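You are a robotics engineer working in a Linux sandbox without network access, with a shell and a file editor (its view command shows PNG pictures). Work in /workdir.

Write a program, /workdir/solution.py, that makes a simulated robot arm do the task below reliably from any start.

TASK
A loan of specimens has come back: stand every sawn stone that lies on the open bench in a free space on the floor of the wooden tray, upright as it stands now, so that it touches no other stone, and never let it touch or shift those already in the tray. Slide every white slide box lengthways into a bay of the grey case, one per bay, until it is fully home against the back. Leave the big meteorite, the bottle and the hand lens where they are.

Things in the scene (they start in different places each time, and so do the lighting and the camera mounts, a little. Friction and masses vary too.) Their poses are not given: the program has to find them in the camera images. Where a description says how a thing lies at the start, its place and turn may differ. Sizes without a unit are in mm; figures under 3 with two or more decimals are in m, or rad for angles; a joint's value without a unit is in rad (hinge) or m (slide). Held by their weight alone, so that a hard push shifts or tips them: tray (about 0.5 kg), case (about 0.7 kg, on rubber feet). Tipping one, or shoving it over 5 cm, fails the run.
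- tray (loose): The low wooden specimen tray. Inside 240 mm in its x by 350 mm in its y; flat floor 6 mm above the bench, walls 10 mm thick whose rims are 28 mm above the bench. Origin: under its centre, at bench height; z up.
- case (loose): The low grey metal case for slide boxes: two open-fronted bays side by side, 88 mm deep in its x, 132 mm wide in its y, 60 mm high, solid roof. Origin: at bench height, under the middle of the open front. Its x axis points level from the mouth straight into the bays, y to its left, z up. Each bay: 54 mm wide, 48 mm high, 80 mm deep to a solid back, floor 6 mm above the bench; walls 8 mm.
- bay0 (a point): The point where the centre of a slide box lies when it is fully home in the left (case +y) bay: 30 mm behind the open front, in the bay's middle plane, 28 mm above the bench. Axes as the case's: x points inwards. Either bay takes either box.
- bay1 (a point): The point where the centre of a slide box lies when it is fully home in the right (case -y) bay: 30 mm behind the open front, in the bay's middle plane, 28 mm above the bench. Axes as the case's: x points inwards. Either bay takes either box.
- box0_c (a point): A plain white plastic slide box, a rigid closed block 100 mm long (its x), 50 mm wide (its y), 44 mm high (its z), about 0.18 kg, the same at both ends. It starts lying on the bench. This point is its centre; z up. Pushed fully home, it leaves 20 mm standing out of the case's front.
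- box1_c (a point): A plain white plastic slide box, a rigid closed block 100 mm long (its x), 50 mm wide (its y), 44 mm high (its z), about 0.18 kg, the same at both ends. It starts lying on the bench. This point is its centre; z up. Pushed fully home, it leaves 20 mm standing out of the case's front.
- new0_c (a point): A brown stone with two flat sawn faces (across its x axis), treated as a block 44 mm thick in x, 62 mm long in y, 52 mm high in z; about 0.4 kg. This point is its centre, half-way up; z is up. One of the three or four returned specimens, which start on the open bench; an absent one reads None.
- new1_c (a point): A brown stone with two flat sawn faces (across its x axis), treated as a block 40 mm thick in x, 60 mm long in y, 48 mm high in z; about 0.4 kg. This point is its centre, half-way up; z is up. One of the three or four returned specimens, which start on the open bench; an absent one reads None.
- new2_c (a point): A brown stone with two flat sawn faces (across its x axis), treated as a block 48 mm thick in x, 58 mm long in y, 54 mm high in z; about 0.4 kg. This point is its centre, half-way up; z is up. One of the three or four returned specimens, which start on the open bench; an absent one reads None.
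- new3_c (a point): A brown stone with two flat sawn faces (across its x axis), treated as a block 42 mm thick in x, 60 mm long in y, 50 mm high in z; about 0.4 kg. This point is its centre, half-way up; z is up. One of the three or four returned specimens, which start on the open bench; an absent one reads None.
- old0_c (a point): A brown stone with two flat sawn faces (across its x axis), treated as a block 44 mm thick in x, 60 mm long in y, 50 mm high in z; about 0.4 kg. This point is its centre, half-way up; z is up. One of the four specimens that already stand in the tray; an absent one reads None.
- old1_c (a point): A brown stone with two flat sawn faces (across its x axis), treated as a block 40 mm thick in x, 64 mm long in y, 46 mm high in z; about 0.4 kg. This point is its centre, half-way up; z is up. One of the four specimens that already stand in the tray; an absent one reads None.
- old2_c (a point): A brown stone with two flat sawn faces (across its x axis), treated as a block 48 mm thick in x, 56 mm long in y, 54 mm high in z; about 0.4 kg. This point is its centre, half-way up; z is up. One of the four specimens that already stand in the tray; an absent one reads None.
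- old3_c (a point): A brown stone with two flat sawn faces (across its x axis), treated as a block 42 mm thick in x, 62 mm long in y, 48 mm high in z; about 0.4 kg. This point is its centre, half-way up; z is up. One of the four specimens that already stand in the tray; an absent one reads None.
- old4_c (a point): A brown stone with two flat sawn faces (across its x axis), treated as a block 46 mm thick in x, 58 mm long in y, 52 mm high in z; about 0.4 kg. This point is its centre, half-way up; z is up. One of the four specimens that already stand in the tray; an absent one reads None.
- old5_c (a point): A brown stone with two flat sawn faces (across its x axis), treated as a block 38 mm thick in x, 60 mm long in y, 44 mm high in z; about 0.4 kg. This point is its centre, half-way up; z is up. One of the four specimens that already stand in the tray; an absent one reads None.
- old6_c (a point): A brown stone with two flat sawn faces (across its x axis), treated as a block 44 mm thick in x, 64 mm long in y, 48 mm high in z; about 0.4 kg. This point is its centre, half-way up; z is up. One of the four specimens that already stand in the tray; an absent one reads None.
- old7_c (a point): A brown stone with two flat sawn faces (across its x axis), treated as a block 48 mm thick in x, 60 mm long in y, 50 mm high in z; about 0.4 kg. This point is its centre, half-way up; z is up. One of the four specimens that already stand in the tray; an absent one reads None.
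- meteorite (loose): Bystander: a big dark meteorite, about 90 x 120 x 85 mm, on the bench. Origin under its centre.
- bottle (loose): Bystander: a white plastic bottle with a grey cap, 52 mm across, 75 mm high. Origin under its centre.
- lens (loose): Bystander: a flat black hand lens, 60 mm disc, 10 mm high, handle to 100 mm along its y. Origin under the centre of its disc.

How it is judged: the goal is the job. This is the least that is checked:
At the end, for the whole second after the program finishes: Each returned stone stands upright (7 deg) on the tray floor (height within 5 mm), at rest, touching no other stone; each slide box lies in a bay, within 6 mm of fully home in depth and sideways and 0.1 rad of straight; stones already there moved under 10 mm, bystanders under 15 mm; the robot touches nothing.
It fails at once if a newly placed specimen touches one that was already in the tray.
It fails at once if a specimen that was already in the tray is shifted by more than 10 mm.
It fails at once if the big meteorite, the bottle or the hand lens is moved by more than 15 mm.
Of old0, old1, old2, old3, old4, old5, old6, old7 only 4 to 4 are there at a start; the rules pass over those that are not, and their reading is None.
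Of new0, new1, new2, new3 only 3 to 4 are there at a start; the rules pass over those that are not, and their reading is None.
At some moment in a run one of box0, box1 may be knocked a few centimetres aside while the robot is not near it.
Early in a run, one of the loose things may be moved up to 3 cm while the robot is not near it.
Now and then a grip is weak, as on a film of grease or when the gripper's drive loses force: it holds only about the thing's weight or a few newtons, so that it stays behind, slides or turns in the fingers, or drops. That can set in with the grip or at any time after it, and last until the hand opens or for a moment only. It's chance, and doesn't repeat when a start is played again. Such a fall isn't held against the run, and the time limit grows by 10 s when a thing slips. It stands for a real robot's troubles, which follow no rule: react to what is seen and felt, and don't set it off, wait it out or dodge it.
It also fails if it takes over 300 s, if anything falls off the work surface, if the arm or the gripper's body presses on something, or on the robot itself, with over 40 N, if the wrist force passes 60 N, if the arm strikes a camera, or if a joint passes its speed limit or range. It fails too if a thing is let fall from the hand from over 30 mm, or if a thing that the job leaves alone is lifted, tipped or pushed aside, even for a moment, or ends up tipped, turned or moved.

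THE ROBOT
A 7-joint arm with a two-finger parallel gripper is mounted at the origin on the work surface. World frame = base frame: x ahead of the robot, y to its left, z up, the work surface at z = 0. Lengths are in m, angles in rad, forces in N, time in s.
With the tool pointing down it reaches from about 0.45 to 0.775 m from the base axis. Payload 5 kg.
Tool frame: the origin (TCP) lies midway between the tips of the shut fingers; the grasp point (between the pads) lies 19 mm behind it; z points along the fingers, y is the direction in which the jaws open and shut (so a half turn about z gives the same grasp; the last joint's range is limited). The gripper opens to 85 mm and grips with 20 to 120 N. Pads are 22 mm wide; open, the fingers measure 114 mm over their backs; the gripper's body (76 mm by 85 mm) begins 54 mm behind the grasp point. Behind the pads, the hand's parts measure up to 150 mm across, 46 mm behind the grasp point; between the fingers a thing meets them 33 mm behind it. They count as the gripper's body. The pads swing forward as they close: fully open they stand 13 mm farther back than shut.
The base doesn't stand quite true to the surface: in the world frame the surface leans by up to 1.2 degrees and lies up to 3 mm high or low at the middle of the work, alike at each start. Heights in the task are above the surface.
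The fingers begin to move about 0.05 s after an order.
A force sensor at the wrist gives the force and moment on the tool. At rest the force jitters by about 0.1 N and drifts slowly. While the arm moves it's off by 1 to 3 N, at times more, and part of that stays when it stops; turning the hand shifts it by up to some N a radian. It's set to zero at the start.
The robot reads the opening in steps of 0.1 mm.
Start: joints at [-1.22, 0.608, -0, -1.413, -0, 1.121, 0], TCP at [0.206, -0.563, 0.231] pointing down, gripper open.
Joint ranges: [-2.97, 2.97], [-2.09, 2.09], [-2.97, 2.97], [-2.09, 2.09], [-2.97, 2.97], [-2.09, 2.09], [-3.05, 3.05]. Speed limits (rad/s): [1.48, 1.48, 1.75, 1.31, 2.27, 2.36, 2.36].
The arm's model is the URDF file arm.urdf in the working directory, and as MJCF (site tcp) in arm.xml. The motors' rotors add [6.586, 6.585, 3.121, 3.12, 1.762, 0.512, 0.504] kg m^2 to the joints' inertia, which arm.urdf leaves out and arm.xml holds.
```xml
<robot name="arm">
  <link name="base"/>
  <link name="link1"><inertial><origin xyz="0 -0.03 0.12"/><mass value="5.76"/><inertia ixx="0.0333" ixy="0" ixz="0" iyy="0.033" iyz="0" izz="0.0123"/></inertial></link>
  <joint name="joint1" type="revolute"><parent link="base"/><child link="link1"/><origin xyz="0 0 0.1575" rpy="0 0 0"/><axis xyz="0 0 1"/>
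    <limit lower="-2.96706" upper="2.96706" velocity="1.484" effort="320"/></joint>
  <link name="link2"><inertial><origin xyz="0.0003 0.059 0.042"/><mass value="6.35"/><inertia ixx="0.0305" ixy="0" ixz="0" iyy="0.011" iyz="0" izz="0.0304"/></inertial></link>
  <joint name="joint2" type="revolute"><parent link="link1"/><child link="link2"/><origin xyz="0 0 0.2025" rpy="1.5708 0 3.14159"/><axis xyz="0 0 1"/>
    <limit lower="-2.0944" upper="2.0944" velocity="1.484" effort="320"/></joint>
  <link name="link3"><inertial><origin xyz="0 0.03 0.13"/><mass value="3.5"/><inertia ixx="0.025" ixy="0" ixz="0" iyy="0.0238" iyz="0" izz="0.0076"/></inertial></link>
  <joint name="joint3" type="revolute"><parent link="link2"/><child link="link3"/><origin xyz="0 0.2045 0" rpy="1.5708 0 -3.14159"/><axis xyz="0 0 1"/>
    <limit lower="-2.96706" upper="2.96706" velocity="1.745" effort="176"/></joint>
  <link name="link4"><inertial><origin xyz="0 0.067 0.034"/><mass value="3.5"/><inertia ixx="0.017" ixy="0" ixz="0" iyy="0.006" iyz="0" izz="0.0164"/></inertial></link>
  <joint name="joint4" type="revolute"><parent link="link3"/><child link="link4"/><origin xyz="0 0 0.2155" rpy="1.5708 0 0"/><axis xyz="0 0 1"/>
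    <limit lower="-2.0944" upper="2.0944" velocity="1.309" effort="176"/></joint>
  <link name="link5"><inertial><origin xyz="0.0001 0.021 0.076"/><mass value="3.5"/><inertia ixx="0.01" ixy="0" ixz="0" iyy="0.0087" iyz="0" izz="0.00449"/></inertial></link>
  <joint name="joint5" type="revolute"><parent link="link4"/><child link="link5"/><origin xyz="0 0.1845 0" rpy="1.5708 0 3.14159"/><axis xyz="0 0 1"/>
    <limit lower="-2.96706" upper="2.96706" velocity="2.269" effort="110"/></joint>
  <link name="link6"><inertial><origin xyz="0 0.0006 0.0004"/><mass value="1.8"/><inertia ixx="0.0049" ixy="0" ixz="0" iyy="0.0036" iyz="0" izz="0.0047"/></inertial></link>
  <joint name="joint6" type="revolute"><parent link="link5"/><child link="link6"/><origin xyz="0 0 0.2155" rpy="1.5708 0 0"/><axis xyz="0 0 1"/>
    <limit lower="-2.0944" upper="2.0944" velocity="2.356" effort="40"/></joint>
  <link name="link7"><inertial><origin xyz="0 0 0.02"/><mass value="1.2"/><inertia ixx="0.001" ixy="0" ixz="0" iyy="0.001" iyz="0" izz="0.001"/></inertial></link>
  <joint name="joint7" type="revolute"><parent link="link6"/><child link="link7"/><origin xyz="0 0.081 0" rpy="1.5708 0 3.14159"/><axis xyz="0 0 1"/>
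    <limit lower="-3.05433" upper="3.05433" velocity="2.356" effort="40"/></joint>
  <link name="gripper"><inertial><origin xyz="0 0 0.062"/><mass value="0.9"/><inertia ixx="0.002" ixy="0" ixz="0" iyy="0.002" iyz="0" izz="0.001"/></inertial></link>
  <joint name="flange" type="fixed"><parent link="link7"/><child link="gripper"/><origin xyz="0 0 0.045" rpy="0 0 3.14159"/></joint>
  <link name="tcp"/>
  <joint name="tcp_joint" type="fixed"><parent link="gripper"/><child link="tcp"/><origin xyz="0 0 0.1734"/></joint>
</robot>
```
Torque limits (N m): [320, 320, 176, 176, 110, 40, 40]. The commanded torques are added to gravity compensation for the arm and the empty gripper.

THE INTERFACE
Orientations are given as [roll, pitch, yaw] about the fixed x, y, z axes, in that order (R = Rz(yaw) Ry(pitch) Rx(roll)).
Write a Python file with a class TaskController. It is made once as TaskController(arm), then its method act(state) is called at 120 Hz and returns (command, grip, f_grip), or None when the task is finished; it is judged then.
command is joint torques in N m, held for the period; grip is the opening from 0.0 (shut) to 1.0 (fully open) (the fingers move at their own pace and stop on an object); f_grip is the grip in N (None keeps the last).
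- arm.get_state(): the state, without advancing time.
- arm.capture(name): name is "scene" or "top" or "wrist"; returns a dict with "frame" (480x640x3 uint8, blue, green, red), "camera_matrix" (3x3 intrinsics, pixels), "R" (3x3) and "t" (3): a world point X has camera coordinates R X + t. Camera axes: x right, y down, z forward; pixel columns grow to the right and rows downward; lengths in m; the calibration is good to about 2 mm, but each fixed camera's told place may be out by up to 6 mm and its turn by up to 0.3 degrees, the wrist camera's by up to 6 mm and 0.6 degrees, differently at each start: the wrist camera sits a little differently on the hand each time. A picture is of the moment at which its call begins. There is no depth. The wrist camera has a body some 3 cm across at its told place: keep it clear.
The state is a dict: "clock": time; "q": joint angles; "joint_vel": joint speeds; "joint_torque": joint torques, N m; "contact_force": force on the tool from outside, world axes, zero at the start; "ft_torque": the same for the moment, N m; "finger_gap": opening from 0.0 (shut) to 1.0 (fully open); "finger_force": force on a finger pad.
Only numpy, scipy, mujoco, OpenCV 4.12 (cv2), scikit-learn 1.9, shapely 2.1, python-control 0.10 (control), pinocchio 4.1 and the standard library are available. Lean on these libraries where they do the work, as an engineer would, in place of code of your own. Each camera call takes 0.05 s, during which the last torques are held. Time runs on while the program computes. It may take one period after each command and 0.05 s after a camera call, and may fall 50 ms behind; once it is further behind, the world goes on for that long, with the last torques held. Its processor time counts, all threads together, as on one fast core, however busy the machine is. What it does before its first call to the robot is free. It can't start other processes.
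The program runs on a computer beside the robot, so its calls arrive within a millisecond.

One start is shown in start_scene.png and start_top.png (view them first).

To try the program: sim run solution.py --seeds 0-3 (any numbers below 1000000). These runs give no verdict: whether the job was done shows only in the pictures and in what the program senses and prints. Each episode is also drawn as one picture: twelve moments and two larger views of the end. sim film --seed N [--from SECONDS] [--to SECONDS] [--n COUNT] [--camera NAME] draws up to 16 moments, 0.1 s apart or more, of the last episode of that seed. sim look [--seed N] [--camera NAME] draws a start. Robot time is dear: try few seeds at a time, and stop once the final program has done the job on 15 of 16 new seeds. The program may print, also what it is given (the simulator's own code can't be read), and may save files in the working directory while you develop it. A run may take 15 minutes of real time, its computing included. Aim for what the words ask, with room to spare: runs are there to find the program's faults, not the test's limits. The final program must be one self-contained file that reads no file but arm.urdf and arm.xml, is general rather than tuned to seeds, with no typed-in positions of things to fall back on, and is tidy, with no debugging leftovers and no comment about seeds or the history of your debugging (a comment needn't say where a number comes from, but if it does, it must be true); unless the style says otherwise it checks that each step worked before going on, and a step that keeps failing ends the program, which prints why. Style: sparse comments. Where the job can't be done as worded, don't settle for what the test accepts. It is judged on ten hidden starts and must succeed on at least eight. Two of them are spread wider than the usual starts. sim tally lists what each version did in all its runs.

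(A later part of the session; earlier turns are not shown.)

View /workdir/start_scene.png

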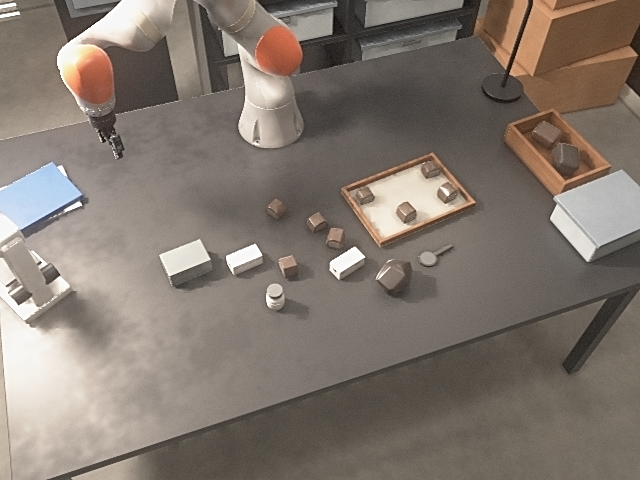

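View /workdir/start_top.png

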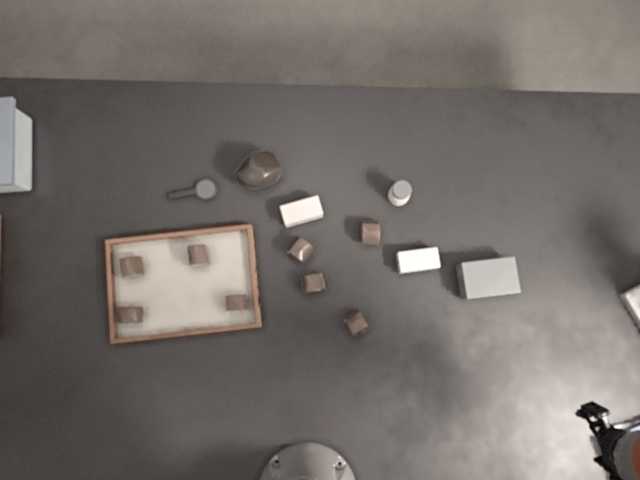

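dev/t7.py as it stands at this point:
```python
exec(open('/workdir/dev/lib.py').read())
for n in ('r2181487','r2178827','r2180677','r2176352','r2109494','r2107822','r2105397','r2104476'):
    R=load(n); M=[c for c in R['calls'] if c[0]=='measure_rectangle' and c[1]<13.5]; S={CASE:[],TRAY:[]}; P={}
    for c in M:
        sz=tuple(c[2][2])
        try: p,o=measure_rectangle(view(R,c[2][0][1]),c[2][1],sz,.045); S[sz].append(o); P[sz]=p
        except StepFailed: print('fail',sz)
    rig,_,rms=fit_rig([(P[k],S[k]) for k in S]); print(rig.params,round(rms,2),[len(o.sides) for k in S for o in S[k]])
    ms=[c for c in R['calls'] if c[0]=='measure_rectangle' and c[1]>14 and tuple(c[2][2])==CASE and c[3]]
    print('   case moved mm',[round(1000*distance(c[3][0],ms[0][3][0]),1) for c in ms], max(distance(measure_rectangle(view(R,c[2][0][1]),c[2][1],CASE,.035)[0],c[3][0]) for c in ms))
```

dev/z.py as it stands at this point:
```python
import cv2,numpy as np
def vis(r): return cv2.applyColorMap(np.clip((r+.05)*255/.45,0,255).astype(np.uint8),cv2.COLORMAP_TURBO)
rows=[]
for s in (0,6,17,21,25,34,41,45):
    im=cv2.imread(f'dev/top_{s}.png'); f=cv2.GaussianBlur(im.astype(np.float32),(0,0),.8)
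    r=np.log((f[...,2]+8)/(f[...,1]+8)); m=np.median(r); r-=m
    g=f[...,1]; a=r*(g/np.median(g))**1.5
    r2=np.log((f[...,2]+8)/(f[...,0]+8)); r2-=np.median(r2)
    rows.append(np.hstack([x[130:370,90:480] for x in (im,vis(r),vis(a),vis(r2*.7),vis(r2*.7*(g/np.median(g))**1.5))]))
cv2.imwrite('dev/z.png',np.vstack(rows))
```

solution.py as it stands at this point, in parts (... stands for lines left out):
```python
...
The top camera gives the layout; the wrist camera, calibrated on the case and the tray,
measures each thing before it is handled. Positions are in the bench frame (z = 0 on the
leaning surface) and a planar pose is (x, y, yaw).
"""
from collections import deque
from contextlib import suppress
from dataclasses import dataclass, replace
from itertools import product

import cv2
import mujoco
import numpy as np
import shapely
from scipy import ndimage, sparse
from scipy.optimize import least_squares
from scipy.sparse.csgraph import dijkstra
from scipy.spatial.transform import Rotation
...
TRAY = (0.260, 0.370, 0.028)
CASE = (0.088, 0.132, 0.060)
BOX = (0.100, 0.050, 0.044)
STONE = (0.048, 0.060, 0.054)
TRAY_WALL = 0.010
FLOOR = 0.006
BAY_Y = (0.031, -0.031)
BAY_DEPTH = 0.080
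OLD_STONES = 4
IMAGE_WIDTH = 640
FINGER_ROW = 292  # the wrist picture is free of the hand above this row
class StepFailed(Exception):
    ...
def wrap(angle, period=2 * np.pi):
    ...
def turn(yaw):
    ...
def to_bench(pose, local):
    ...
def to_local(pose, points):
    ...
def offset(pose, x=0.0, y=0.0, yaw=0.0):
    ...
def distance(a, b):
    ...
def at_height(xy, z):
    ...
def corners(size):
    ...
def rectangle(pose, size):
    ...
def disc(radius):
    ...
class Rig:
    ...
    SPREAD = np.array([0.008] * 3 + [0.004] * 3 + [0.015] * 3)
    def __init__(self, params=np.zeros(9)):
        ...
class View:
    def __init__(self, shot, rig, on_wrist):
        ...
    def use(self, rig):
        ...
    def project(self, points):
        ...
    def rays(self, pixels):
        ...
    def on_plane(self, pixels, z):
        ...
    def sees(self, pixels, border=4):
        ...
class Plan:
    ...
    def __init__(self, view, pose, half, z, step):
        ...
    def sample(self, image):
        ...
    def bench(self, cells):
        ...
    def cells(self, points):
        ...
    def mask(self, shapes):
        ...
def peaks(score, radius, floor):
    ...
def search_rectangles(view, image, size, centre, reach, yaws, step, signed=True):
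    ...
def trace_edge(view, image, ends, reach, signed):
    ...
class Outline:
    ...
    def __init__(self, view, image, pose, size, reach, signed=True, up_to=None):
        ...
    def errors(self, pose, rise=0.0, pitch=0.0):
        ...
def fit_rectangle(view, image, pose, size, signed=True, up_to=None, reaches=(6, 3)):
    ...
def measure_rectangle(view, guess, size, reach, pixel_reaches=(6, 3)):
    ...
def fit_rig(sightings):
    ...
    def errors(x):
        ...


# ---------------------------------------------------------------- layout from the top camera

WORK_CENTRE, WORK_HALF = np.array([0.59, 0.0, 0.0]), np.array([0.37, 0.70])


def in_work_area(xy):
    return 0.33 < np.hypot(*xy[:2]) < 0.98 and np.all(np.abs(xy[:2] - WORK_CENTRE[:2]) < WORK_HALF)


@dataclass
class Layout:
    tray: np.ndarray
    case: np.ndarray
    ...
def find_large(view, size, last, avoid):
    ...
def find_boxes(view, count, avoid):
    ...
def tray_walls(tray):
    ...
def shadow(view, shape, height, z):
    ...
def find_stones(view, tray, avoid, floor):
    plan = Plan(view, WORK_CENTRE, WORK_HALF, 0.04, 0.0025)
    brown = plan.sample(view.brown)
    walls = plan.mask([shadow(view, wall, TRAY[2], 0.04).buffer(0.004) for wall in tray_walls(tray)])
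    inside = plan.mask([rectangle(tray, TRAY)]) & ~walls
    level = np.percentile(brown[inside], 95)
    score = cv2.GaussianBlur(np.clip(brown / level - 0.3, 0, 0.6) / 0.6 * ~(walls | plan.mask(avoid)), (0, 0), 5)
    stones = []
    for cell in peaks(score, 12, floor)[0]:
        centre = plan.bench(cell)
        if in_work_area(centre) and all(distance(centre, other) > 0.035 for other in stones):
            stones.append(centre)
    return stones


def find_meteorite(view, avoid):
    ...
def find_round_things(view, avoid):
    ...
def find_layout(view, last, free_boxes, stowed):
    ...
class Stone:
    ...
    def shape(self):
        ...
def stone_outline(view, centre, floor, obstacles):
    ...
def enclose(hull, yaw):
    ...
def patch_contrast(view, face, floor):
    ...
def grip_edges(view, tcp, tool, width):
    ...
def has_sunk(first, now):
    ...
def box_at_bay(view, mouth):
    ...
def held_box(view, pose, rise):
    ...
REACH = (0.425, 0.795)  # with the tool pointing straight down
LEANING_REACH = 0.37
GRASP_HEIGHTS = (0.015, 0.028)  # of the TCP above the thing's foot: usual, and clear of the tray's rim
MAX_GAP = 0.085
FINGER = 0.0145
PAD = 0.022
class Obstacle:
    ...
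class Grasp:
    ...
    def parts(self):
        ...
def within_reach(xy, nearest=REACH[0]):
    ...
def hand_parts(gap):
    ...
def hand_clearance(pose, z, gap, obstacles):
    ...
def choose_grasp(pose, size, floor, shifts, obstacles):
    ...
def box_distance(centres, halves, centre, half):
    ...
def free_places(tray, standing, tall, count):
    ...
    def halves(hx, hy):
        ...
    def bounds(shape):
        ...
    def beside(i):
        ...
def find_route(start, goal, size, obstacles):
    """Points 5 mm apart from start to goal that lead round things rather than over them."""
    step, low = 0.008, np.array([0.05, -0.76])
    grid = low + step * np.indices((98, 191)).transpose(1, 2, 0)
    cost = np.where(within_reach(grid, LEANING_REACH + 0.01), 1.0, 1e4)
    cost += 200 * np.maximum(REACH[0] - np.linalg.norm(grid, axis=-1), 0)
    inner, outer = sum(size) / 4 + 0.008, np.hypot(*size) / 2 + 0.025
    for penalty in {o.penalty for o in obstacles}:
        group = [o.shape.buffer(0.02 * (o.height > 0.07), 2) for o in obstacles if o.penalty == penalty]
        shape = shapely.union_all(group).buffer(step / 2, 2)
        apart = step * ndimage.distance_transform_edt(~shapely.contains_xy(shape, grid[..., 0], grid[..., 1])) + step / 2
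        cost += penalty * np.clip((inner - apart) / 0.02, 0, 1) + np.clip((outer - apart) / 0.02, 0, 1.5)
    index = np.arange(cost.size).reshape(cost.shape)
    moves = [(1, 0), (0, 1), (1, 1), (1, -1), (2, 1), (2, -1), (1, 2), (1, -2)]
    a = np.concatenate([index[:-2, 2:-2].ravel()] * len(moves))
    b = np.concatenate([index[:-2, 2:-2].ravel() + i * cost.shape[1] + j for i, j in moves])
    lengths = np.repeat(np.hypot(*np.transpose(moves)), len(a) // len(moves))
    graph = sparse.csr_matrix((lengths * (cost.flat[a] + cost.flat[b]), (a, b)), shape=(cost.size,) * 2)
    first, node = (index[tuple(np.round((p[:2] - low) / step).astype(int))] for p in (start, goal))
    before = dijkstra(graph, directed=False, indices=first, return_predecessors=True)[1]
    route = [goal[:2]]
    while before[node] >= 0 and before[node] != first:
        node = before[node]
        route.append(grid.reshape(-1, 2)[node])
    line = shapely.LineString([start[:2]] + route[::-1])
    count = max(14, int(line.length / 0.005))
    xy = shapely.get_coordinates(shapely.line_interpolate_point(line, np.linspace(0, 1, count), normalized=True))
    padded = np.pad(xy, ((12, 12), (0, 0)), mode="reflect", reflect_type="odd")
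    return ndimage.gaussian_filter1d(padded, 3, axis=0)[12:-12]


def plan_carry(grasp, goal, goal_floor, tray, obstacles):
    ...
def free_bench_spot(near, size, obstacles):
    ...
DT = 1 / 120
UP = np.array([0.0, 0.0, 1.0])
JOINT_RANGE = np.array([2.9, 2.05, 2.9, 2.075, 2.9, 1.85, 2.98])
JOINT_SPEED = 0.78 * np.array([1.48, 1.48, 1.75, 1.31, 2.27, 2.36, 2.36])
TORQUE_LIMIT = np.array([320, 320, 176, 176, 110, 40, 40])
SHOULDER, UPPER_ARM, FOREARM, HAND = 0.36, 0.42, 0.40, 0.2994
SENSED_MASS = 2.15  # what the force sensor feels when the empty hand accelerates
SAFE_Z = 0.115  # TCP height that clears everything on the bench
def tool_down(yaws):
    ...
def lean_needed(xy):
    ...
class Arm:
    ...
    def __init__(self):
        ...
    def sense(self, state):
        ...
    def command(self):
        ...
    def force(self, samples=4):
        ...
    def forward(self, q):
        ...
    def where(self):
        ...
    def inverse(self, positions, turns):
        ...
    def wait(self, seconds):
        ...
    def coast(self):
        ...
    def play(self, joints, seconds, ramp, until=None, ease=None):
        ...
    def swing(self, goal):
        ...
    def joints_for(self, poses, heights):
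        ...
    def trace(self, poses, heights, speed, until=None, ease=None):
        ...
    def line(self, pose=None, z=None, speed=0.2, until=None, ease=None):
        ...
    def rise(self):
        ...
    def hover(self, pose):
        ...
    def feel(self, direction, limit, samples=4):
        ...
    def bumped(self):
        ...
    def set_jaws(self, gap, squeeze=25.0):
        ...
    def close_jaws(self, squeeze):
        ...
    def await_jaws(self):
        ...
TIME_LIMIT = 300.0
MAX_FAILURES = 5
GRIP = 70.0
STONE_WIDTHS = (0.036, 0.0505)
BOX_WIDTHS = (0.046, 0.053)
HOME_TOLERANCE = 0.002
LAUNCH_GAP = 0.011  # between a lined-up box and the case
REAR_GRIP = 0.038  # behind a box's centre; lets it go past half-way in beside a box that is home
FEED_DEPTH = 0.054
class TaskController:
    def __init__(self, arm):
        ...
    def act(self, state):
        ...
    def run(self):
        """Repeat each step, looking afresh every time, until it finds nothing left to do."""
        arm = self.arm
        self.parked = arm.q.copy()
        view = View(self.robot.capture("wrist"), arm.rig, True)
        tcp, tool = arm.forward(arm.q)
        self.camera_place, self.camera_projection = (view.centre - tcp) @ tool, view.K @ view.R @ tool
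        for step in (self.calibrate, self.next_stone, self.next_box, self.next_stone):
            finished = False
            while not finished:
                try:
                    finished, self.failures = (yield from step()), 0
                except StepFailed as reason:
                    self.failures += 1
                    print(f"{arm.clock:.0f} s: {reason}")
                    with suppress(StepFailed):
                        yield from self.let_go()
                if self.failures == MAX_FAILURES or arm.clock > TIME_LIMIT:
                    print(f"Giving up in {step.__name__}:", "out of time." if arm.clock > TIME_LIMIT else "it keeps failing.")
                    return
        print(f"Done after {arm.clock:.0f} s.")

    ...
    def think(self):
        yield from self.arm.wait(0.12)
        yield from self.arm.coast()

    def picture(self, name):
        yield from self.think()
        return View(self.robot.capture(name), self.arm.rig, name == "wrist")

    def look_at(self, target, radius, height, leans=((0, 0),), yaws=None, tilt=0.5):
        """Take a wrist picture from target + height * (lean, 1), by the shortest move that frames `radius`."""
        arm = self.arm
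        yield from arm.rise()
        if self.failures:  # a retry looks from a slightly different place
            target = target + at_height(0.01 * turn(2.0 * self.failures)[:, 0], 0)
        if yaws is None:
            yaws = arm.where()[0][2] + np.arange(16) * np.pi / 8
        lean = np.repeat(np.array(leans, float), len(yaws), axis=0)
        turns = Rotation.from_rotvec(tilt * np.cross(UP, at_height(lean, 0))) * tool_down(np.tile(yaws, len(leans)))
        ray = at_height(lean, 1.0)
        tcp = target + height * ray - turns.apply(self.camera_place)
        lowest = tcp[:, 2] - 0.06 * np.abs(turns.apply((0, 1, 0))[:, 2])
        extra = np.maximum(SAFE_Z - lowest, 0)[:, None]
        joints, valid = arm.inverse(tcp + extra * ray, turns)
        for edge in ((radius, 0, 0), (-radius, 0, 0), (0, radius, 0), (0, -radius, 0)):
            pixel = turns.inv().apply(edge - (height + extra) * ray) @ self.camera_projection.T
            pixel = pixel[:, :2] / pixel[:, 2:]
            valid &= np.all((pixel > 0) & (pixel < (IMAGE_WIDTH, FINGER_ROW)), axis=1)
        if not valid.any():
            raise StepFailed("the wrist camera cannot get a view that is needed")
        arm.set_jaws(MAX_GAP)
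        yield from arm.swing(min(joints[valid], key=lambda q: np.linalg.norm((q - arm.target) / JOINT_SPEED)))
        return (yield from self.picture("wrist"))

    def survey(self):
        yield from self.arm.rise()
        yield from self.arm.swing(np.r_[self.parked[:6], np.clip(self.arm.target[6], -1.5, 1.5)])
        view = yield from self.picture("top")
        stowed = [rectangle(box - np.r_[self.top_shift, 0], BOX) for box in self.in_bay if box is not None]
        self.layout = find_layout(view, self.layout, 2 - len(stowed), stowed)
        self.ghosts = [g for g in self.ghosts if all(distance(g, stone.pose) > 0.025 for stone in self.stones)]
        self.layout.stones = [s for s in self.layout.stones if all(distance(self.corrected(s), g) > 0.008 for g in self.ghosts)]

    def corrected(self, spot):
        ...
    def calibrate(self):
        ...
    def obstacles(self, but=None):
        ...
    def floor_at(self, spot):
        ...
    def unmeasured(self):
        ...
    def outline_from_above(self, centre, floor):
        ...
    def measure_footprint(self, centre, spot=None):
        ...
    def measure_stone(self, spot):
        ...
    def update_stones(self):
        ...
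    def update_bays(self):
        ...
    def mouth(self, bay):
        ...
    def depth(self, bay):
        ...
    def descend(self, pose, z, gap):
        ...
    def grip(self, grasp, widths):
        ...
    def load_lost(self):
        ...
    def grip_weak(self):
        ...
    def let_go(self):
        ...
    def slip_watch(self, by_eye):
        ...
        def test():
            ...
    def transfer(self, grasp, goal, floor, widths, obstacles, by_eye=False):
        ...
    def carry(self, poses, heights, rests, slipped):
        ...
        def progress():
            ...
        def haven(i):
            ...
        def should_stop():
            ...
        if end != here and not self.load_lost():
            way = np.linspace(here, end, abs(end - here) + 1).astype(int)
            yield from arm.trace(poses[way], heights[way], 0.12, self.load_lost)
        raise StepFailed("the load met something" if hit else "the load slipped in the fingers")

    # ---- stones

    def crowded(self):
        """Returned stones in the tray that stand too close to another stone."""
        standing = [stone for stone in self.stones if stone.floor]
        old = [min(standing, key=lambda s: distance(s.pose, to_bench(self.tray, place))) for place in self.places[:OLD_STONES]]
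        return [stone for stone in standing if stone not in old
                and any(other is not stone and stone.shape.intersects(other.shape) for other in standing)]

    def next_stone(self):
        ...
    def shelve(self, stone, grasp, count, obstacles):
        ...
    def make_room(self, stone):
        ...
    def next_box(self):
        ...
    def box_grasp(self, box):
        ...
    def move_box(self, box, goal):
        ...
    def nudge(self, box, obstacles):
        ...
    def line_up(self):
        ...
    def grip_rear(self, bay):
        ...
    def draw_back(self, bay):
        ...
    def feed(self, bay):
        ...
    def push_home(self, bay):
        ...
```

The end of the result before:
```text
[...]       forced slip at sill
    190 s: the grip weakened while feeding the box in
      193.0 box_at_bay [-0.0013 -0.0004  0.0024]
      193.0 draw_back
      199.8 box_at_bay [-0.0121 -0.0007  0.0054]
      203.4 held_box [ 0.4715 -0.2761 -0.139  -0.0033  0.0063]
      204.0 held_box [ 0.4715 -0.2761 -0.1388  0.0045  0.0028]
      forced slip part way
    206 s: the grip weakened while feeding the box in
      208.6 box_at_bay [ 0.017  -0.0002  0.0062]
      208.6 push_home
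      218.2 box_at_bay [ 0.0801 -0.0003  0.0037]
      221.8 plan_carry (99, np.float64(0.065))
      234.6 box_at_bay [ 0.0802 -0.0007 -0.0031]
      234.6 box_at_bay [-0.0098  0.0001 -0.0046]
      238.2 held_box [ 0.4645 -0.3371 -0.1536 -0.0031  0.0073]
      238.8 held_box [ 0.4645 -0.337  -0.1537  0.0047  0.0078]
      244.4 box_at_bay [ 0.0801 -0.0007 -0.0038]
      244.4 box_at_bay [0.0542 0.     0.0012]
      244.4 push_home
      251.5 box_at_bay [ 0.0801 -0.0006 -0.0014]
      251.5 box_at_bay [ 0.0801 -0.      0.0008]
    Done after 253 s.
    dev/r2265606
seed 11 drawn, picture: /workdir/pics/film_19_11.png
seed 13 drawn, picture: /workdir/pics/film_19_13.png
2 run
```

```bash
cd /workdir; python - <<'E'
exec(open('/workdir/dev/ed.py').read())
rep('''def in_work_area(xy):
    return 0.33 < np.hypot(*xy[:2]) < 0.98 and np.all(np.abs(xy[:2] - WORK_CENTRE[:2]) < WORK_HALF)
''','''def in_work_area(xy, border=0.0):
    radius = np.linalg.norm(xy[..., :2], axis=-1)
    return (radius > 0.33) & (radius < 0.98) & np.all(np.abs(xy[..., :2] - WORK_CENTRE[:2]) < WORK_HALF - border, axis=-1)
''')
rep('''        if in_work_area(centre) and all(distance(centre, other) > 0.035 for other in stones):''',
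'''        if (inside[cell[1], cell[0]] or in_work_area(centre)) and all(distance(centre, other) > 0.035 for other in stones):''')
rep("np.where(within_reach(grid, LEANING_REACH + 0.01), 1.0, 1e4)","np.where(within_reach(grid, LEANING_REACH + 0.01) & in_work_area(grid, 0.035), 1.0, 1e4)")
between("    def look_at(self","    def survey(self",'''    def viewpoints(self, target, radius, height, leans, yaws, tilt):
        """Joint angles that put the wrist camera at target + height * (lean, 1) with `radius` round it in view."""
        lean = np.repeat(np.array(leans, float), len(yaws), axis=0)
        turns = Rotation.from_rotvec(tilt * np.cross(UP, at_height(lean, 0))) * tool_down(np.tile(yaws, len(leans)))
        ray = at_height(lean, 1.0)
        tcp = target + height * ray - turns.apply(self.camera_place)
        lowest = tcp[:, 2] - 0.06 * np.abs(turns.apply((0, 1, 0))[:, 2])
        extra = np.maximum(SAFE_Z - lowest, 0)[:, None]
        joints, valid = self.arm.inverse(tcp + extra * ray, turns)
        for edge in ((radius, 0, 0), (-radius, 0, 0), (0, radius, 0), (0, -radius, 0)):
            pixel = turns.inv().apply(edge - (height + extra) * ray) @ self.camera_projection.T
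            pixel = pixel[:, :2] / pixel[:, 2:]
            valid &= np.all((pixel > 0) & (pixel < (IMAGE_WIDTH, FINGER_ROW)), axis=1)
        return joints[valid]

    def look_at(self, target, radius, height, leans=((0, 0),), yaws=None, tilt=0.5):
        """Take a wrist picture from the nearest viewpoint, or from a higher one if none is in reach."""
        arm = self.arm
        yield from arm.rise()
        if self.failures:  # a retry looks from a slightly different place
            target = target + at_height(0.01 * turn(2.0 * self.failures)[:, 0], 0)
        if yaws is None:
            yaws = arm.where()[0][2] + np.arange(16) * np.pi / 8
        for higher in (0.0, 0.07, 0.14, 0.21):
            joints = self.viewpoints(target, radius, height + higher, leans, yaws, tilt)
            if len(joints):
                arm.set_jaws(MAX_GAP)
                yield from arm.swing(min(joints, key=lambda q: np.linalg.norm((q - arm.target) / JOINT_SPEED)))
                return (yield from self.picture("wrist"))
        raise StepFailed("the wrist camera cannot get a view that is needed")

''')
rep('''        print(f"Done after {arm.clock:.0f} s.")
''','''        self.report()

    def report(self):
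        gap = min(a.shape.distance(b.shape) for a, b in combinations(self.stones, 2))
        shift = max(distance(stone.pose, to_bench(self.tray, place)) for stone, place in zip(self.old_stones(), self.places))
        print(f"Done after {self.arm.clock:.0f} s: {len(self.stones)} stones in the tray, at least {1000 * gap:.0f} mm apart, "
              f"the old ones within {1000 * shift:.0f} mm of their places; "
              f"the boxes {1000 * self.depth(0):.1f} and {1000 * self.depth(1):.1f} mm into bays {1000 * BAY_DEPTH:.0f} mm deep.")
''')
rep("from itertools import product","from itertools import combinations, product")
between("    def crowded(self","        return [stone for stone in standing if stone not in old",'''    def old_stones(self):
        return [min(self.stones, key=lambda s: distance(s.pose, to_bench(self.tray, place))) for place in self.places[:OLD_STONES]]

    def crowded(self):
        """Returned stones in the tray that touch another stone."""
        standing, old = [stone for stone in self.stones if stone.floor], self.old_stones()
''')
save()
E
cat solution.py; python -m pyflakes solution.py; awk 'length>125' solution.py | wc -l
python - <<'E'
exec(open('/workdir/dev/lib.py').read())
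cam=pickle.load(open(sorted(glob.glob('dev/sv_*'))[0],'rb'))[0][0]; o=[]
for s in range(148):
    shot=dict(cam); shot['frame']=cv2.imread(f'dev/top_{s}.png'); L=find_layout(View(shot,Rig(),False),None,2,[]); o.append((round(min(np.hypot(*p) for p in L.stones),3),s,len(L.stones)))
print(sorted(o)[:5], {x[2] for x in o})
E
```

```text
"""Stand the returned stones in the tray and slide the slide boxes into the case.

The top camera gives the layout; the wrist camera, calibrated on the case and the tray,
measures each thing before it is handled. Positions are in the bench frame (z = 0 on the
leaning surface) and a planar pose is (x, y, yaw).
"""
from collections import deque
from contextlib import suppress
from dataclasses import dataclass, replace
from itertools import combinations, product

import cv2
import mujoco
import numpy as np
import shapely
from scipy import ndimage, sparse
from scipy.optimize import least_squares
from scipy.sparse.csgraph import dijkstra
from scipy.spatial.transform import Rotation

cv2.setNumThreads(1)

# Length in x, length in y, height.
TRAY = (0.260, 0.370, 0.028)
CASE = (0.088, 0.132, 0.060)
BOX = (0.100, 0.050, 0.044)
STONE = (0.048, 0.060, 0.054)
TRAY_WALL = 0.010
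FLOOR = 0.006
BAY_Y = (0.031, -0.031)
BAY_DEPTH = 0.080
OLD_STONES = 4
IMAGE_WIDTH = 640
FINGER_ROW = 292  # the wrist picture is free of the hand above this row


class StepFailed(Exception):
    pass


def wrap(angle, period=2 * np.pi):
    return (angle + period / 2) % period - period / 2


def turn(yaw):
    c, s = np.cos(yaw), np.sin(yaw)
    return np.array([[c, -s], [s, c]])


def to_bench(pose, local):
    return np.asarray(local) @ turn(pose[2]).T + pose[:2]


def to_local(pose, points):
    return (np.asarray(points) - pose[:2]) @ turn(pose[2])


def offset(pose, x=0.0, y=0.0, yaw=0.0):
    return np.r_[to_bench(pose, (x, y)), pose[2] + yaw]


def distance(a, b):
    return float(np.hypot(a[0] - b[0], a[1] - b[1]))


def at_height(xy, z):
    xy = np.asarray(xy, float)
    return np.concatenate([xy, np.broadcast_to(z, xy.shape[:-1])[..., None]], axis=-1)


def corners(size):
    return np.array([[1, -1], [1, 1], [-1, 1], [-1, -1]]) * np.asarray(size[:2]) / 2


def rectangle(pose, size):
    return shapely.polygons(to_bench(pose, corners(size)))


def disc(radius):
    return cv2.getStructuringElement(cv2.MORPH_ELLIPSE, (2 * radius + 1, 2 * radius + 1))


# ---------------------------------------------------------------- cameras

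class Rig:
    """Corrections to the told geometry: wrist camera turn and shift, bench lean and height."""
    SPREAD = np.array([0.008] * 3 + [0.004] * 3 + [0.015] * 3)

    def __init__(self, params=np.zeros(9)):
        self.params = np.array(params)
        self.camera_turn = Rotation.from_rotvec(self.params[:3]).as_matrix()
        self.camera_shift = self.params[3:6]
        self.bench_turn = Rotation.from_rotvec([*self.params[6:8], 0]).as_matrix()
        self.bench_shift = np.array([0, 0, self.params[8]])


class View:
    def __init__(self, shot, rig, on_wrist):
        self.shot, self.on_wrist = shot, on_wrist
        self.K = np.asarray(shot["camera_matrix"], float)
        self.rows = FINGER_ROW if on_wrist else shot["frame"].shape[0]
        self.use(rig)
        colour = cv2.GaussianBlur(shot["frame"].astype(np.float32), (0, 0), 0.8)
        self.grey = colour.mean(axis=2) / 255
        self.red = colour[..., 2] / 255
        self.log_grey = np.log(self.grey + 0.05)
        redness = np.log((colour[..., 2] + 8) / (colour[..., 1] + 8))
        self.redness = redness - np.median(redness[:self.rows:4, ::4])
        # Weighting by brightness undoes the bleaching by white highlights.
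        green = colour[..., 1]
        self.brown = self.redness * (green / np.median(green[:self.rows:4, ::4])) ** 1.5

    def use(self, rig):
        R, t = np.asarray(self.shot["R"]), np.asarray(self.shot["t"])
        R, t = R @ rig.bench_turn, R @ rig.bench_shift + t
        if self.on_wrist:
            R, t = rig.camera_turn @ R, rig.camera_turn @ t + rig.camera_shift
        self.R, self.t, self.centre = R, t, -R.T @ t

    def project(self, points):
        p = (np.asarray(points) @ self.R.T + self.t) @ self.K.T
        return p[..., :2] / p[..., 2:]

    def rays(self, pixels):
        return at_height(pixels, 1.0) @ np.linalg.inv(self.K).T @ self.R

    def on_plane(self, pixels, z):
        d = self.rays(pixels)
        return self.centre[:2] + d[..., :2] * (z - self.centre[2]) / d[..., 2:]

    def sees(self, pixels, border=4):
        far = np.array([self.grey.shape[1], self.rows]) - border
        return np.all((pixels > border) & (pixels < far), axis=-1)


class Plan:
    """A picture resampled on a level plane: columns along the pose's x, rows along its y."""

    def __init__(self, view, pose, half, z, step):
        self.view, self.pose, self.step = view, np.asarray(pose, float), step
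        self.middle = np.round(np.broadcast_to(half, 2) / step).astype(int)
        axes = np.vstack([turn(pose[2]) * step, [0, 0]])
        origin = at_height(self.bench((0, 0)), z)
        self.H = view.K @ np.c_[view.R @ axes, view.R @ origin + view.t]

    def sample(self, image):
        return cv2.warpPerspective(image, self.H, tuple(2 * self.middle + 1),
                                   flags=cv2.INTER_LINEAR | cv2.WARP_INVERSE_MAP,
                                   borderMode=cv2.BORDER_REPLICATE)

    def bench(self, cells):
        return to_bench(self.pose, (np.asarray(cells) - self.middle) * self.step)

    def cells(self, points):
        return to_local(self.pose, points) / self.step + self.middle

    def mask(self, shapes):
        mask = np.zeros(2 * self.middle[::-1] + 1, np.uint8)
        for shape in shapes:
            cv2.fillPoly(mask, [np.round(self.cells(shape.exterior.coords)).astype(np.int32)], 1)
        return mask > 0


def peaks(score, radius, floor):
    rows, cols = np.nonzero((score >= cv2.dilate(score, disc(radius))) & (score > floor))
    order = np.argsort(-score[rows, cols])
    return np.c_[cols, rows][order], score[rows, cols][order]


# ---------------------------------------------------------------- rectangles

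def search_rectangles(view, image, size, centre, reach, yaws, step, signed=True):
    """Candidate (score, pose) for a top face, best first, by the edges along its four sides."""
    a, b = (int(round(s / 2 / step)) for s in size[:2])
    found = []
    for yaw in yaws:
        span = np.abs(turn(yaw)) @ np.broadcast_to(reach, 2) + np.array(size[:2]) / 2 + 2 * step
        plan = Plan(view, (*centre[:2], yaw), span, size[2], step)
        flat = plan.sample(image)
        gx, gy = (cv2.Sobel(flat, cv2.CV_32F, dx, 1 - dx, scale=0.25) for dx in (1, 0))
        gx, gy = (g / (np.abs(g) + 0.12) for g in (gx, gy))
        gx = cv2.blur(gx, (1, 2 * int(0.85 * b) + 1))[b:-b]
        gy = cv2.blur(gy, (2 * int(0.85 * a) + 1, 1))[:, a:-a]
        sides = [gx[:, :-2 * a], -gx[:, 2 * a:], gy[:-2 * b], -gy[2 * b:]]
        score = sum(side if signed else np.abs(side) for side in sides) / 4
        cells, values = peaks(score, 2, max(0.1, 0.5 * score.max()))
        found += [(v, np.r_[xy, yaw]) for v, xy in zip(values[:12], plan.bench(cells[:12] + (a, b)))]
    return sorted(found, key=lambda item: -item[0])


def trace_edge(view, image, ends, reach, signed):
    """Two pixels on the picture's edge near a 3D segment that has its face on the left, or None."""
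    points = view.project(np.linspace(*ends, 40))
    points = points[view.sees(points, reach + 1)]
    if len(points) < 12:
        return None
    along = (points[-1] - points[0]) / distance(points[-1], points[0])
    outward = np.array([-along[1], along[0]])
    steps = np.arange(-reach, reach + 0.1, 0.5)
    grid = (points[:, None] + steps[:, None] * outward).astype(np.float32)
    fall = -np.gradient(cv2.remap(image, grid, None, cv2.INTER_CUBIC), axis=1)
    if not signed:
        fall *= np.sign(fall.ravel()[np.abs(fall).argmax(axis=1) + len(steps) * np.arange(len(fall))].sum())
    rows, k = np.arange(len(fall)), fall[:, 1:-1].argmax(axis=1) + 1
    before, top, after = (fall[rows, k + i] for i in (-1, 0, 1))
    shift = np.clip((after - before) / (2 * (2 * top - before - after) + 1e-9), -1, 1)
    hits = (points + (steps[k] + 0.5 * shift)[:, None] * outward)[top > 0.003]
    if len(hits) < 10:
        return None
    line = cv2.fitLine(hits.astype(np.float32), cv2.DIST_WELSCH, 0.8, 0.01, 0.01).ravel()
    direction, origin = line[:2], line[2:]
    hits = hits[np.abs((hits - origin) @ (-direction[1], direction[0])) < 0.8]
    if len(hits) < 0.5 * len(points):
        return None
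    extent = (hits - origin) @ direction
    return origin + np.outer([extent.min(), extent.max()], direction)


class Outline:
    """The traced sides of a rectangular top face in one view."""

    def __init__(self, view, image, pose, size, reach, signed=True, up_to=None):
        self.view, self.size, self.sides = view, size, {}
        quad = corners(size)
        if up_to is not None:
            quad[:2, 0] = up_to
        for side in range(0 if up_to is None else 1, 4):
            a, b = quad[side], quad[(side + 1) % 4]
            ends = at_height(to_bench(pose, [a + 0.06 * (b - a), b + 0.06 * (a - b)]), size[2])
            pixels = trace_edge(view, image, ends, reach, signed)
            if pixels is not None:
                self.sides[side] = pixels

    def errors(self, pose, rise=0.0, pitch=0.0):
        """Pixel distances from the traced sides to those of the face at this pose."""
        quad = corners(self.size)
        quad = self.view.project(at_height(to_bench(pose, quad), self.size[2] + rise - pitch * quad[:, 0]))
        out = []
        for side, pixels in self.sides.items():
            d = quad[(side + 1) % 4] - quad[side]
            out.append((pixels - quad[side]) @ (-d[1], d[0]) / np.hypot(*d))
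        return np.concatenate(out)


def fit_rectangle(view, image, pose, size, signed=True, up_to=None, reaches=(6, 3)):
    for reach in reaches:
        outline = Outline(view, image, pose, size, reach, signed, up_to)
        if len(outline.sides) < 3:
            return None
        pose = least_squares(outline.errors, pose, x_scale=(1, 1, 20), loss="soft_l1").x
    return pose, outline


def measure_rectangle(view, guess, size, reach, pixel_reaches=(6, 3)):
    """Pose and outline of the tray, the case or a box lying within reach of the guess."""
    coarse, fine = (view.brown, view.red) if size == TRAY else (view.log_grey, view.grey)
    step, swing = (0.003, 0.015) if size == TRAY else (0.002, 0.035)
    signed = size != CASE
    found = search_rectangles(view, cv2.blur(coarse, (3, 3)), size, guess, reach,
                              guess[2] + swing * np.arange(-5, 6), step, signed)
    for _, pose in found[:3]:
        fit = fit_rectangle(view, fine, pose, size, signed, reaches=pixel_reaches)
        if fit:
            return fit
    raise StepFailed("the wrist camera does not see the outline it was sent to measure")


def fit_rig(sightings):
    """Fit the rig to (pose, outlines) pairs, each of one still object; return it, their poses and the pixel error."""
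    def errors(x):
        rig = Rig(x[:9])
        out = [0.3 * x[:9] / Rig.SPREAD]
        for (_, outlines), pose in zip(sightings, x[9:].reshape(-1, 3)):
            for outline in outlines:
                outline.view.use(rig)
                out.append(outline.errors(pose))
        return np.concatenate(out)

    start = np.concatenate([np.zeros(9)] + [pose for pose, _ in sightings])
    x = least_squares(errors, start, x_scale="jac", max_nfev=6).x
    x = least_squares(errors, x, x_scale="jac", loss="cauchy", f_scale=0.4, max_nfev=12).x
    return Rig(x[:9]), x[9:].reshape(-1, 3), np.percentile(np.abs(errors(x)[9:]), 75)


# ---------------------------------------------------------------- layout from the top camera

WORK_CENTRE, WORK_HALF = np.array([0.59, 0.0, 0.0]), np.array([0.37, 0.70])


def in_work_area(xy, border=0.0):
    radius = np.linalg.norm(xy[..., :2], axis=-1)
    return (radius > 0.33) & (radius < 0.98) & np.all(np.abs(xy[..., :2] - WORK_CENTRE[:2]) < WORK_HALF - border, axis=-1)


@dataclass
class Layout:
    tray: np.ndarray
    case: np.ndarray
    boxes: list
    stones: list
    meteorite: shapely.Polygon
    bottle: shapely.Polygon
    lens: shapely.Polygon


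def find_large(view, size, last, avoid):
    coarse, fine = (view.brown, view.red) if size == TRAY else (view.log_grey, view.log_grey)
    searches = [(WORK_CENTRE, WORK_HALF - 0.08, np.arange(-np.pi / 2, np.pi / 2, 0.05), 0.005)]
    if last is not None:
        searches.insert(0, (last, 0.05, last[2] + 0.03 * np.arange(-7, 8), 0.0025))
    for search in searches:
        for score, pose in search_rectangles(view, cv2.blur(coarse, (3, 3)), size, *search, signed=size == TRAY):
            core = rectangle(pose, size).buffer(-0.01)
            if in_work_area(pose) and not any(core.intersects(shape) for shape in avoid):
                if fit := fit_rectangle(view, fine, pose, size, signed=False):
                    return fit[0]
    raise StepFailed(f"the top camera does not see the {'tray' if size == TRAY else 'case'}")


def find_boxes(view, count, avoid):
    boxes, avoid = [], list(avoid)
    if count:
        for score, pose in search_rectangles(view, view.log_grey, BOX, WORK_CENTRE, WORK_HALF - 0.05,
                                             np.arange(0, np.pi, np.pi / 24), 0.004):
            core = rectangle(pose, (0.07, 0.03))
            if score > 0.3 and in_work_area(pose) and not any(core.intersects(s) for s in avoid):
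                fit = fit_rectangle(view, view.log_grey, pose, BOX)
                boxes.append(fit[0] if fit and distance(fit[0], pose) < 0.008 else pose)
                avoid.append(rectangle(boxes[-1], BOX))
                if len(boxes) == count:
                    break
    return boxes


def tray_walls(tray):
    outer, inner = corners(TRAY), corners(np.array(TRAY) - 2 * TRAY_WALL)
    return [shapely.Polygon(to_bench(tray, [outer[i - 1], outer[i], inner[i], inner[i - 1]])) for i in range(4)]


def shadow(view, shape, height, z):
    """What a prism standing on the bench covers of the plane at height z, as this view sees it."""
    foot = np.array(shape.exterior.coords) - view.centre[:2]
    scales = [(view.centre[2] - z) / (view.centre[2] - level) for level in (0, height)]
    return shapely.MultiPoint(view.centre[:2] + np.vstack([foot * scale for scale in scales])).convex_hull


def find_stones(view, tray, avoid, floor):
    plan = Plan(view, WORK_CENTRE, WORK_HALF, 0.04, 0.0025)
    brown = plan.sample(view.brown)
    walls = plan.mask([shadow(view, wall, TRAY[2], 0.04).buffer(0.004) for wall in tray_walls(tray)])
    inside = plan.mask([rectangle(tray, TRAY)]) & ~walls
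    level = np.percentile(brown[inside], 95)
    score = cv2.GaussianBlur(np.clip(brown / level - 0.3, 0, 0.6) / 0.6 * ~(walls | plan.mask(avoid)), (0, 0), 5)
    stones = []
    for cell in peaks(score, 12, floor)[0]:
        centre = plan.bench(cell)
        if (inside[cell[1], cell[0]] or in_work_area(centre)) and all(distance(centre, other) > 0.035 for other in stones):
            stones.append(centre)
    return stones


def find_meteorite(view, avoid):
    plan = Plan(view, WORK_CENTRE, WORK_HALF, 0.04, 0.0025)
< truncated lines 364-1214 >
...st"), arm.rig, True)
                edges, looked = grip_edges(view, *arm.forward(arm.q), arm.gap), arm.clock
                first = edges if first is None else first
                slipped = has_sunk(first, edges)
            return slipped

        return test

    def transfer(self, grasp, goal, floor, widths, obstacles, by_eye=False):
        """Pick a thing up and set it down at the pose `goal`, either way round."""
        arm = self.arm
        facing = [np.arctan2(p[1], p[0]) for p in (grasp.pose, goal)]
        options = []
        for a, b in product((0, np.pi), repeat=2):
            twists = wrap(facing[0] - grasp.pose[2] + a), wrap(facing[1] - goal[2] + b)
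            start, end = (np.r_[p[:2], f - t] for p, f, t in zip((grasp.pose, goal), facing, twists))
            shift = grasp.shift * np.cos(a)
            cramped = hand_clearance(offset(end, shift), floor + grasp.z, grasp.size[1] + 0.01, obstacles) < 0.002
            effort = abs(end[2] - start[2]) + 0.3 * abs(twists[0] - arm.target[6]) + 4 * cramped
            options.append((effort + 10 * (max(np.abs(twists)) > 2.5), replace(grasp, pose=start, shift=shift), end))
        _, grasp, goal = min(options, key=lambda option: option[0])
        yield from self.think()
        poses, heights, rests = plan_carry(grasp, goal, floor, self.tray, obstacles)
        poses, heights = np.array([offset(pose, grasp.shift) for pose in poses]), heights + grasp.z
        arm.joints_for(poses, heights)

        yield from self.grip(grasp, widths)
        slipped = self.slip_watch(by_eye)
        yield from arm.coast()
        if not slipped():
            yield from arm.line(z=heights[0], speed=0.07, ease=self.grip_weak)
            yield from arm.wait(0.2)
        if slipped() or arm.where()[1] < heights[0] - 0.001:
            raise StepFailed("the grip is weak; setting the load down to grip it again")
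        yield from self.carry(poses, heights, rests, slipped)
        yield from self.let_go()

    def carry(self, poses, heights, rests, slipped):
        """Follow the path; after a slip or a bump, go to the nearest point of it where the load can stand."""
        arm = self.arm
        havens = np.flatnonzero(~np.isnan(rests))

        def progress():
            return np.linalg.norm((poses - arm.where()[0])[:, :2], axis=1).argmin()

        def haven(i):
            return havens[np.where(havens < i, i - havens + 8, havens - i).argmin()]

        def should_stop():
            return slipped() and haven(progress() + 3) <= progress() + 3

        stopped = yield from arm.trace(poses, heights, 0.17, lambda: self.load_lost() or arm.bumped(), should_stop)
        if not stopped:
            self.load.floor = rests[-1]
            return
        here, hit = progress(), not (slipped() or self.load_lost())
        end = havens[havens <= max(here - 3, 0)][-1] if hit else haven(here)
        self.load.floor = rests[end]
        if end != here and not self.load_lost():
            way = np.linspace(here, end, abs(end - here) + 1).astype(int)
            yield from arm.trace(poses[way], heights[way], 0.12, self.load_lost)
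        raise StepFailed("the load met something" if hit else "the load slipped in the fingers")

    # ---- stones

    def old_stones(self):
        return [min(self.stones, key=lambda s: distance(s.pose, to_bench(self.tray, place))) for place in self.places[:OLD_STONES]]

    def crowded(self):
        """Returned stones in the tray that touch another stone."""
        standing, old = [stone for stone in self.stones if stone.floor], self.old_stones()
        return [stone for stone in standing if stone not in old
                and any(other is not stone and stone.shape.intersects(other.shape) for other in standing)]

    def next_stone(self):
        yield from self.update_stones()
        waiting = [spot for spot in self.layout.stones if not self.floor_at(spot)] + [s.spot for s in self.crowded()]
        if not waiting:
            return True
        blocked, reason = [], None
        for spot in sorted(waiting, key=lambda s: distance(s, self.tray)):
            try:
                stone = yield from self.measure_stone(spot)
            except StepFailed as failure:
                reason = failure
                continue
            obstacles = self.obstacles(but=stone.pose)
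            size = (max(stone.size[1], STONE[1]), np.clip(stone.size[0], 0.042, 0.050))
            grasp = choose_grasp(offset(stone.pose, yaw=np.pi / 2), size, stone.floor, (0, 0.007, -0.007), obstacles)
            if grasp.room > 0.002:
                yield from self.shelve(stone, grasp, len(waiting), obstacles)
                return False
            blocked.append(stone)
        if not blocked:
            raise reason
        yield from self.make_room(blocked[0])
        return False

    def shelve(self, stone, grasp, count, obstacles):
        yield from self.think()
        places = free_places(self.tray, [s.shape for s in self.stones if s.floor and s is not stone],
                             [o.shape for o in obstacles if o.height > 0.07], count)
        room, place = max(places, key=lambda p: (p[0] > 0.006, distance(p[1], stone.pose)))
        if room < 0.004:
            raise StepFailed("there is no free space left in the tray")
        self.stones.remove(stone)
        yield from self.transfer(grasp, offset(place, yaw=np.pi / 2), FLOOR, STONE_WIDTHS, obstacles, by_eye=True)
        yield from self.measure_footprint(place)
        if not stone.floor:
            self.places.append(to_local(self.tray, place[:2]))

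    def make_room(self, stone):
        """Free a stone's sawn faces: move the box beside it, or else the stone itself, held by its ends."""
        for box in map(self.corrected, self.layout.boxes):
            if rectangle(box, BOX).distance(stone.shape) < 0.025:
                with suppress(StepFailed):
                    yield from self.move_box(box, None)
                    return
                yield from self.let_go()
        obstacles = self.obstacles(but=stone.pose)
        grasp = choose_grasp(stone.pose, (STONE[0], stone.size[1]), stone.floor, (0, 0.007, -0.007), obstacles)
        if grasp.room < 0.001:
            raise StepFailed("there is no room for the fingers beside a stone")
        self.stones.remove(stone)
        yield from self.transfer(grasp, free_bench_spot(stone.pose, STONE, obstacles), 0.0, (0.04, 0.07), obstacles)

    # ---- boxes

    def next_box(self):
        if not self.bays_fresh:
            yield from self.update_bays()
        self.bays_fresh = False
        begun = [bay for bay in (0, 1) if -np.inf < self.depth(bay) < BAY_DEPTH - HOME_TOLERANCE]
        if begun:
            bay = max(begun, key=self.depth)
            before = self.depth(bay)
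            if before > 0.003:
                yield from self.push_home(bay)
            elif before > -0.004:
                yield from self.draw_back(bay)
                return False
            else:
                yield from self.feed(bay)
            yield from self.update_bays()
            if self.depth(bay) < min(before + 0.015, BAY_DEPTH - HOME_TOLERANCE):
                raise StepFailed("the box has gone no further into its bay")
        elif any(box is None for box in self.in_bay):
            yield from self.line_up()
        else:
            return True
        return False

    def box_grasp(self, box):
        return choose_grasp(box, BOX[:2], 0.0, (0, 0.012, -0.012, 0.024, -0.024, 0.036, -0.036), self.obstacles(but=box))

    def move_box(self, box, goal):
        """Carry a box to `goal`, or to some free bench if that is None. False if it had to be nudged free instead."""
        view = yield from self.look_at(np.r_[box[:2], BOX[2]], 0.06, 0.23)
        seen = measure_rectangle(view, box, BOX, 0.02)[0]
        yield from self.think()
        grasp, obstacles = self.box_grasp(seen), self.obstacles(but=seen)
        if grasp.room < 0.002:
            yield from self.nudge(seen, obstacles)
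            return False
        if goal is None:
            lanes = Obstacle("case", rectangle(offset(self.case, -0.11), (0.14, 0.17)), 0, 0)
            goal = free_bench_spot(seen, BOX, obstacles + [lanes])
        self.layout.boxes = [other for other in self.layout.boxes if distance(self.corrected(other), box) > 0.01]
        yield from self.transfer(grasp, goal, 0.0, BOX_WIDTHS, obstacles)
        return True

    def nudge(self, box, obstacles):
        """Push a hemmed-in box lengthways with the shut fingers to where it can be gripped."""
        arm, z = self.arm, 0.018
        options = []
        for way, stroke, (yaw, finger) in product((0, np.pi), (0.03, 0.055, 0.08, 0.11), ((0, PAD / 2), (np.pi / 2, FINGER))):
            start = offset(box, yaw=way)
            tool = [offset(start, x - BOX[0] / 2 - finger, 0, yaw) for x in np.linspace(-0.008, stroke, 7)]
            ahead = rectangle(offset(start, (BOX[0] + stroke) / 2 + 0.005), (stroke + 0.01, BOX[1] - 0.006))
            if within_reach(tool, LEANING_REACH).all() and not any(ahead.intersects(o.shape) for o in obstacles):
                room = min(hand_clearance(pose, z, 0.0, obstacles) for pose in tool)
                freed = choose_grasp(offset(start, stroke), BOX[:2], 0.0, (0, 0.024), obstacles).room
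                if room > 0.002 and freed > 0.002:
                    options.append((min(room, 0.01) + freed - 0.03 * stroke - 0.001 * yaw, tool[0], tool[-1]))
            yield
        if not options:
            raise StepFailed("a box can be neither gripped nor pushed free")
        _, start, end = max(options, key=lambda option: option[0])
        flip = np.pi * (abs(wrap(start[2] - np.arctan2(start[1], start[0]))) > np.pi / 2)
        yield from self.descend(offset(start, yaw=flip), z, 0.0)
        yield from arm.wait(0.15)
        along = (end - start)[:2] / distance(end, start)
        jammed = yield from arm.line(offset(end, yaw=flip), speed=0.035, until=arm.feel(-at_height(along, 0), 4.5, 8))
        yield from arm.line(arm.where()[0] - at_height(0.008 * along, 0), speed=0.05)
        if jammed:
            raise StepFailed("the box met something while being pushed free")

    def line_up(self):
        """Lay a loose box in front of an empty bay."""
        yield from self.survey()
        yield from self.think()
        options = []
        for box in map(self.corrected, self.layout.boxes):
            others = shapely.union_all([o.shape for o in self.obstacles(but=box) if o.name != "case"])
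            graspable = self.box_grasp(box).room > 0.002
            for bay in (bay for bay in (0, 1) if self.in_bay[bay] is None):
                goal = offset(self.mouth(bay), -LAUNCH_GAP - BOX[0] / 2)
                used = rectangle(goal, BOX).union(rectangle(offset(goal, -0.01), (0.08, BOX[1] + 2 * FINGER + 0.012)))
                options.append(((graspable, min(used.distance(others), 0.01), -distance(box, goal)), box, bay, goal))
        if not options:
            raise StepFailed("the top camera does not see a box that is missing from the case")
        (_, room, _), box, bay, goal = max(options, key=lambda option: option[0])
        if room < 0.003 and len(self.layout.boxes) > 1:
            yield from self.move_box(box, None)
        elif room < 0.001:
            raise StepFailed("there is no room in front of the case")
        elif (yield from self.move_box(box, goal)):
            yield from self.update_bays()
            if self.in_bay[bay] is None:
                raise StepFailed("the box is not lined up with its bay")

    def grip_rear(self, bay):
        box = self.in_bay[bay]
        sideways = at_height(turn(box[2])[:, 1], 0)
        yield from self.arm.rise()
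        self.arm.fixed_lean = 1.8 * (lean_needed(offset(box, -REAR_GRIP - 0.01)[:2]) @ sideways) * sideways
        yield from self.grip(Grasp(box, BOX[:2], 0.0, -REAR_GRIP, GRASP_HEIGHTS[0], BOX[1] + 0.012, 0.006), BOX_WIDTHS)

    def draw_back(self, bay):
        """Pull a box away from the bay's sill, where it can be neither lifted nor pushed."""
        yield from self.grip_rear(bay)
        yield from self.arm.line(offset(self.arm.where()[0], -LAUNCH_GAP), speed=0.03)
        yield from self.let_go()

    def feed(self, bay):
        """Lift the lined-up box over the sill by its rear end and feed it past half-way into the bay."""
        arm, mouth, box = self.arm, self.mouth(bay), self.in_bay[bay]
        yield from self.grip_rear(bay)
        lying = held_box((yield from self.picture("wrist")), box, 0.0)
        lift = FLOOR + 0.002
        yield from arm.line(z=self.load.z + lift, speed=0.04)
        lifted = held_box((yield from self.picture("wrist")), box, lift)
        if lying is None or lifted is None:
            raise StepFailed("the box is not where it should be in the fingers")
        nose_rise = (lifted - lying) @ (0, 0, 0, 1, -BOX[0] / 2)
        if abs(nose_rise - lift) > 0.0015 or self.grip_weak():
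            raise StepFailed("the box sagged in the fingers")
        tool = arm.where()[0]
        from_nose = np.r_[to_local(lifted[:3], tool[:2]) - (BOX[0] / 2, 0), tool[2] - lifted[2]]
        yield from arm.line(offset(mouth, *from_nose + (self.depth(bay), 0, 0)), speed=0.04)
        yield from arm.wait(0.12)
        caught = arm.feel(-at_height(turn(mouth[2])[:, 0], 0), 3.5, 6)
        if (yield from arm.line(offset(mouth, *from_nose + (FEED_DEPTH, 0, 0)), speed=0.03, until=caught, ease=self.grip_weak)):
            if not caught():
                raise StepFailed("the grip weakened while feeding the box in")
            yield from arm.line(offset(arm.where()[0], -0.008), speed=0.03)
            raise StepFailed("the box caught on the case")
        self.load.floor = FLOOR
        yield from self.let_go()

    def push_home(self, bay):
        """Push with the shut fingers, rising with the box's rear end if that has tipped down."""
        arm, mouth, depth = self.arm, self.mouth(bay), self.depth(bay)
        behind, z = -BOX[0] - PAD / 2, 0.016
        yield from self.descend(offset(mouth, depth + behind - 0.007), z, 0.0)
        yield from arm.wait(0.15)
        firm = arm.feel(-at_height(turn(mouth[2])[:, 0], 0), 4.5, 6)
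        tipped, at = depth < 0.052, depth
        strokes = [(0.032, 0, 0.025), (0.054, 0.33, 0.02)] if tipped else []
        strokes += [(BAY_DEPTH - 0.003, 0.12 if tipped else 0.04, 0.025), (BAY_DEPTH + 0.0008, 0.1, 0.006)]
        for to, slope, speed in strokes:
            if to > at:
                z += slope * (to - at + (0.007 if at == depth else 0))
                at = to
                if (yield from arm.line(offset(mouth, to + behind), z, speed, firm)):
                    break
        yield from arm.line(offset(arm.where()[0], -0.008), speed=0.05)
11
[(np.float64(0.41), 132, 8), (np.float64(0.413), 110, 8), (np.float64(0.413), 144, 7), (np.float64(0.414), 72, 8), (np.float64(0.415), 16, 7)] {8, 7}
```

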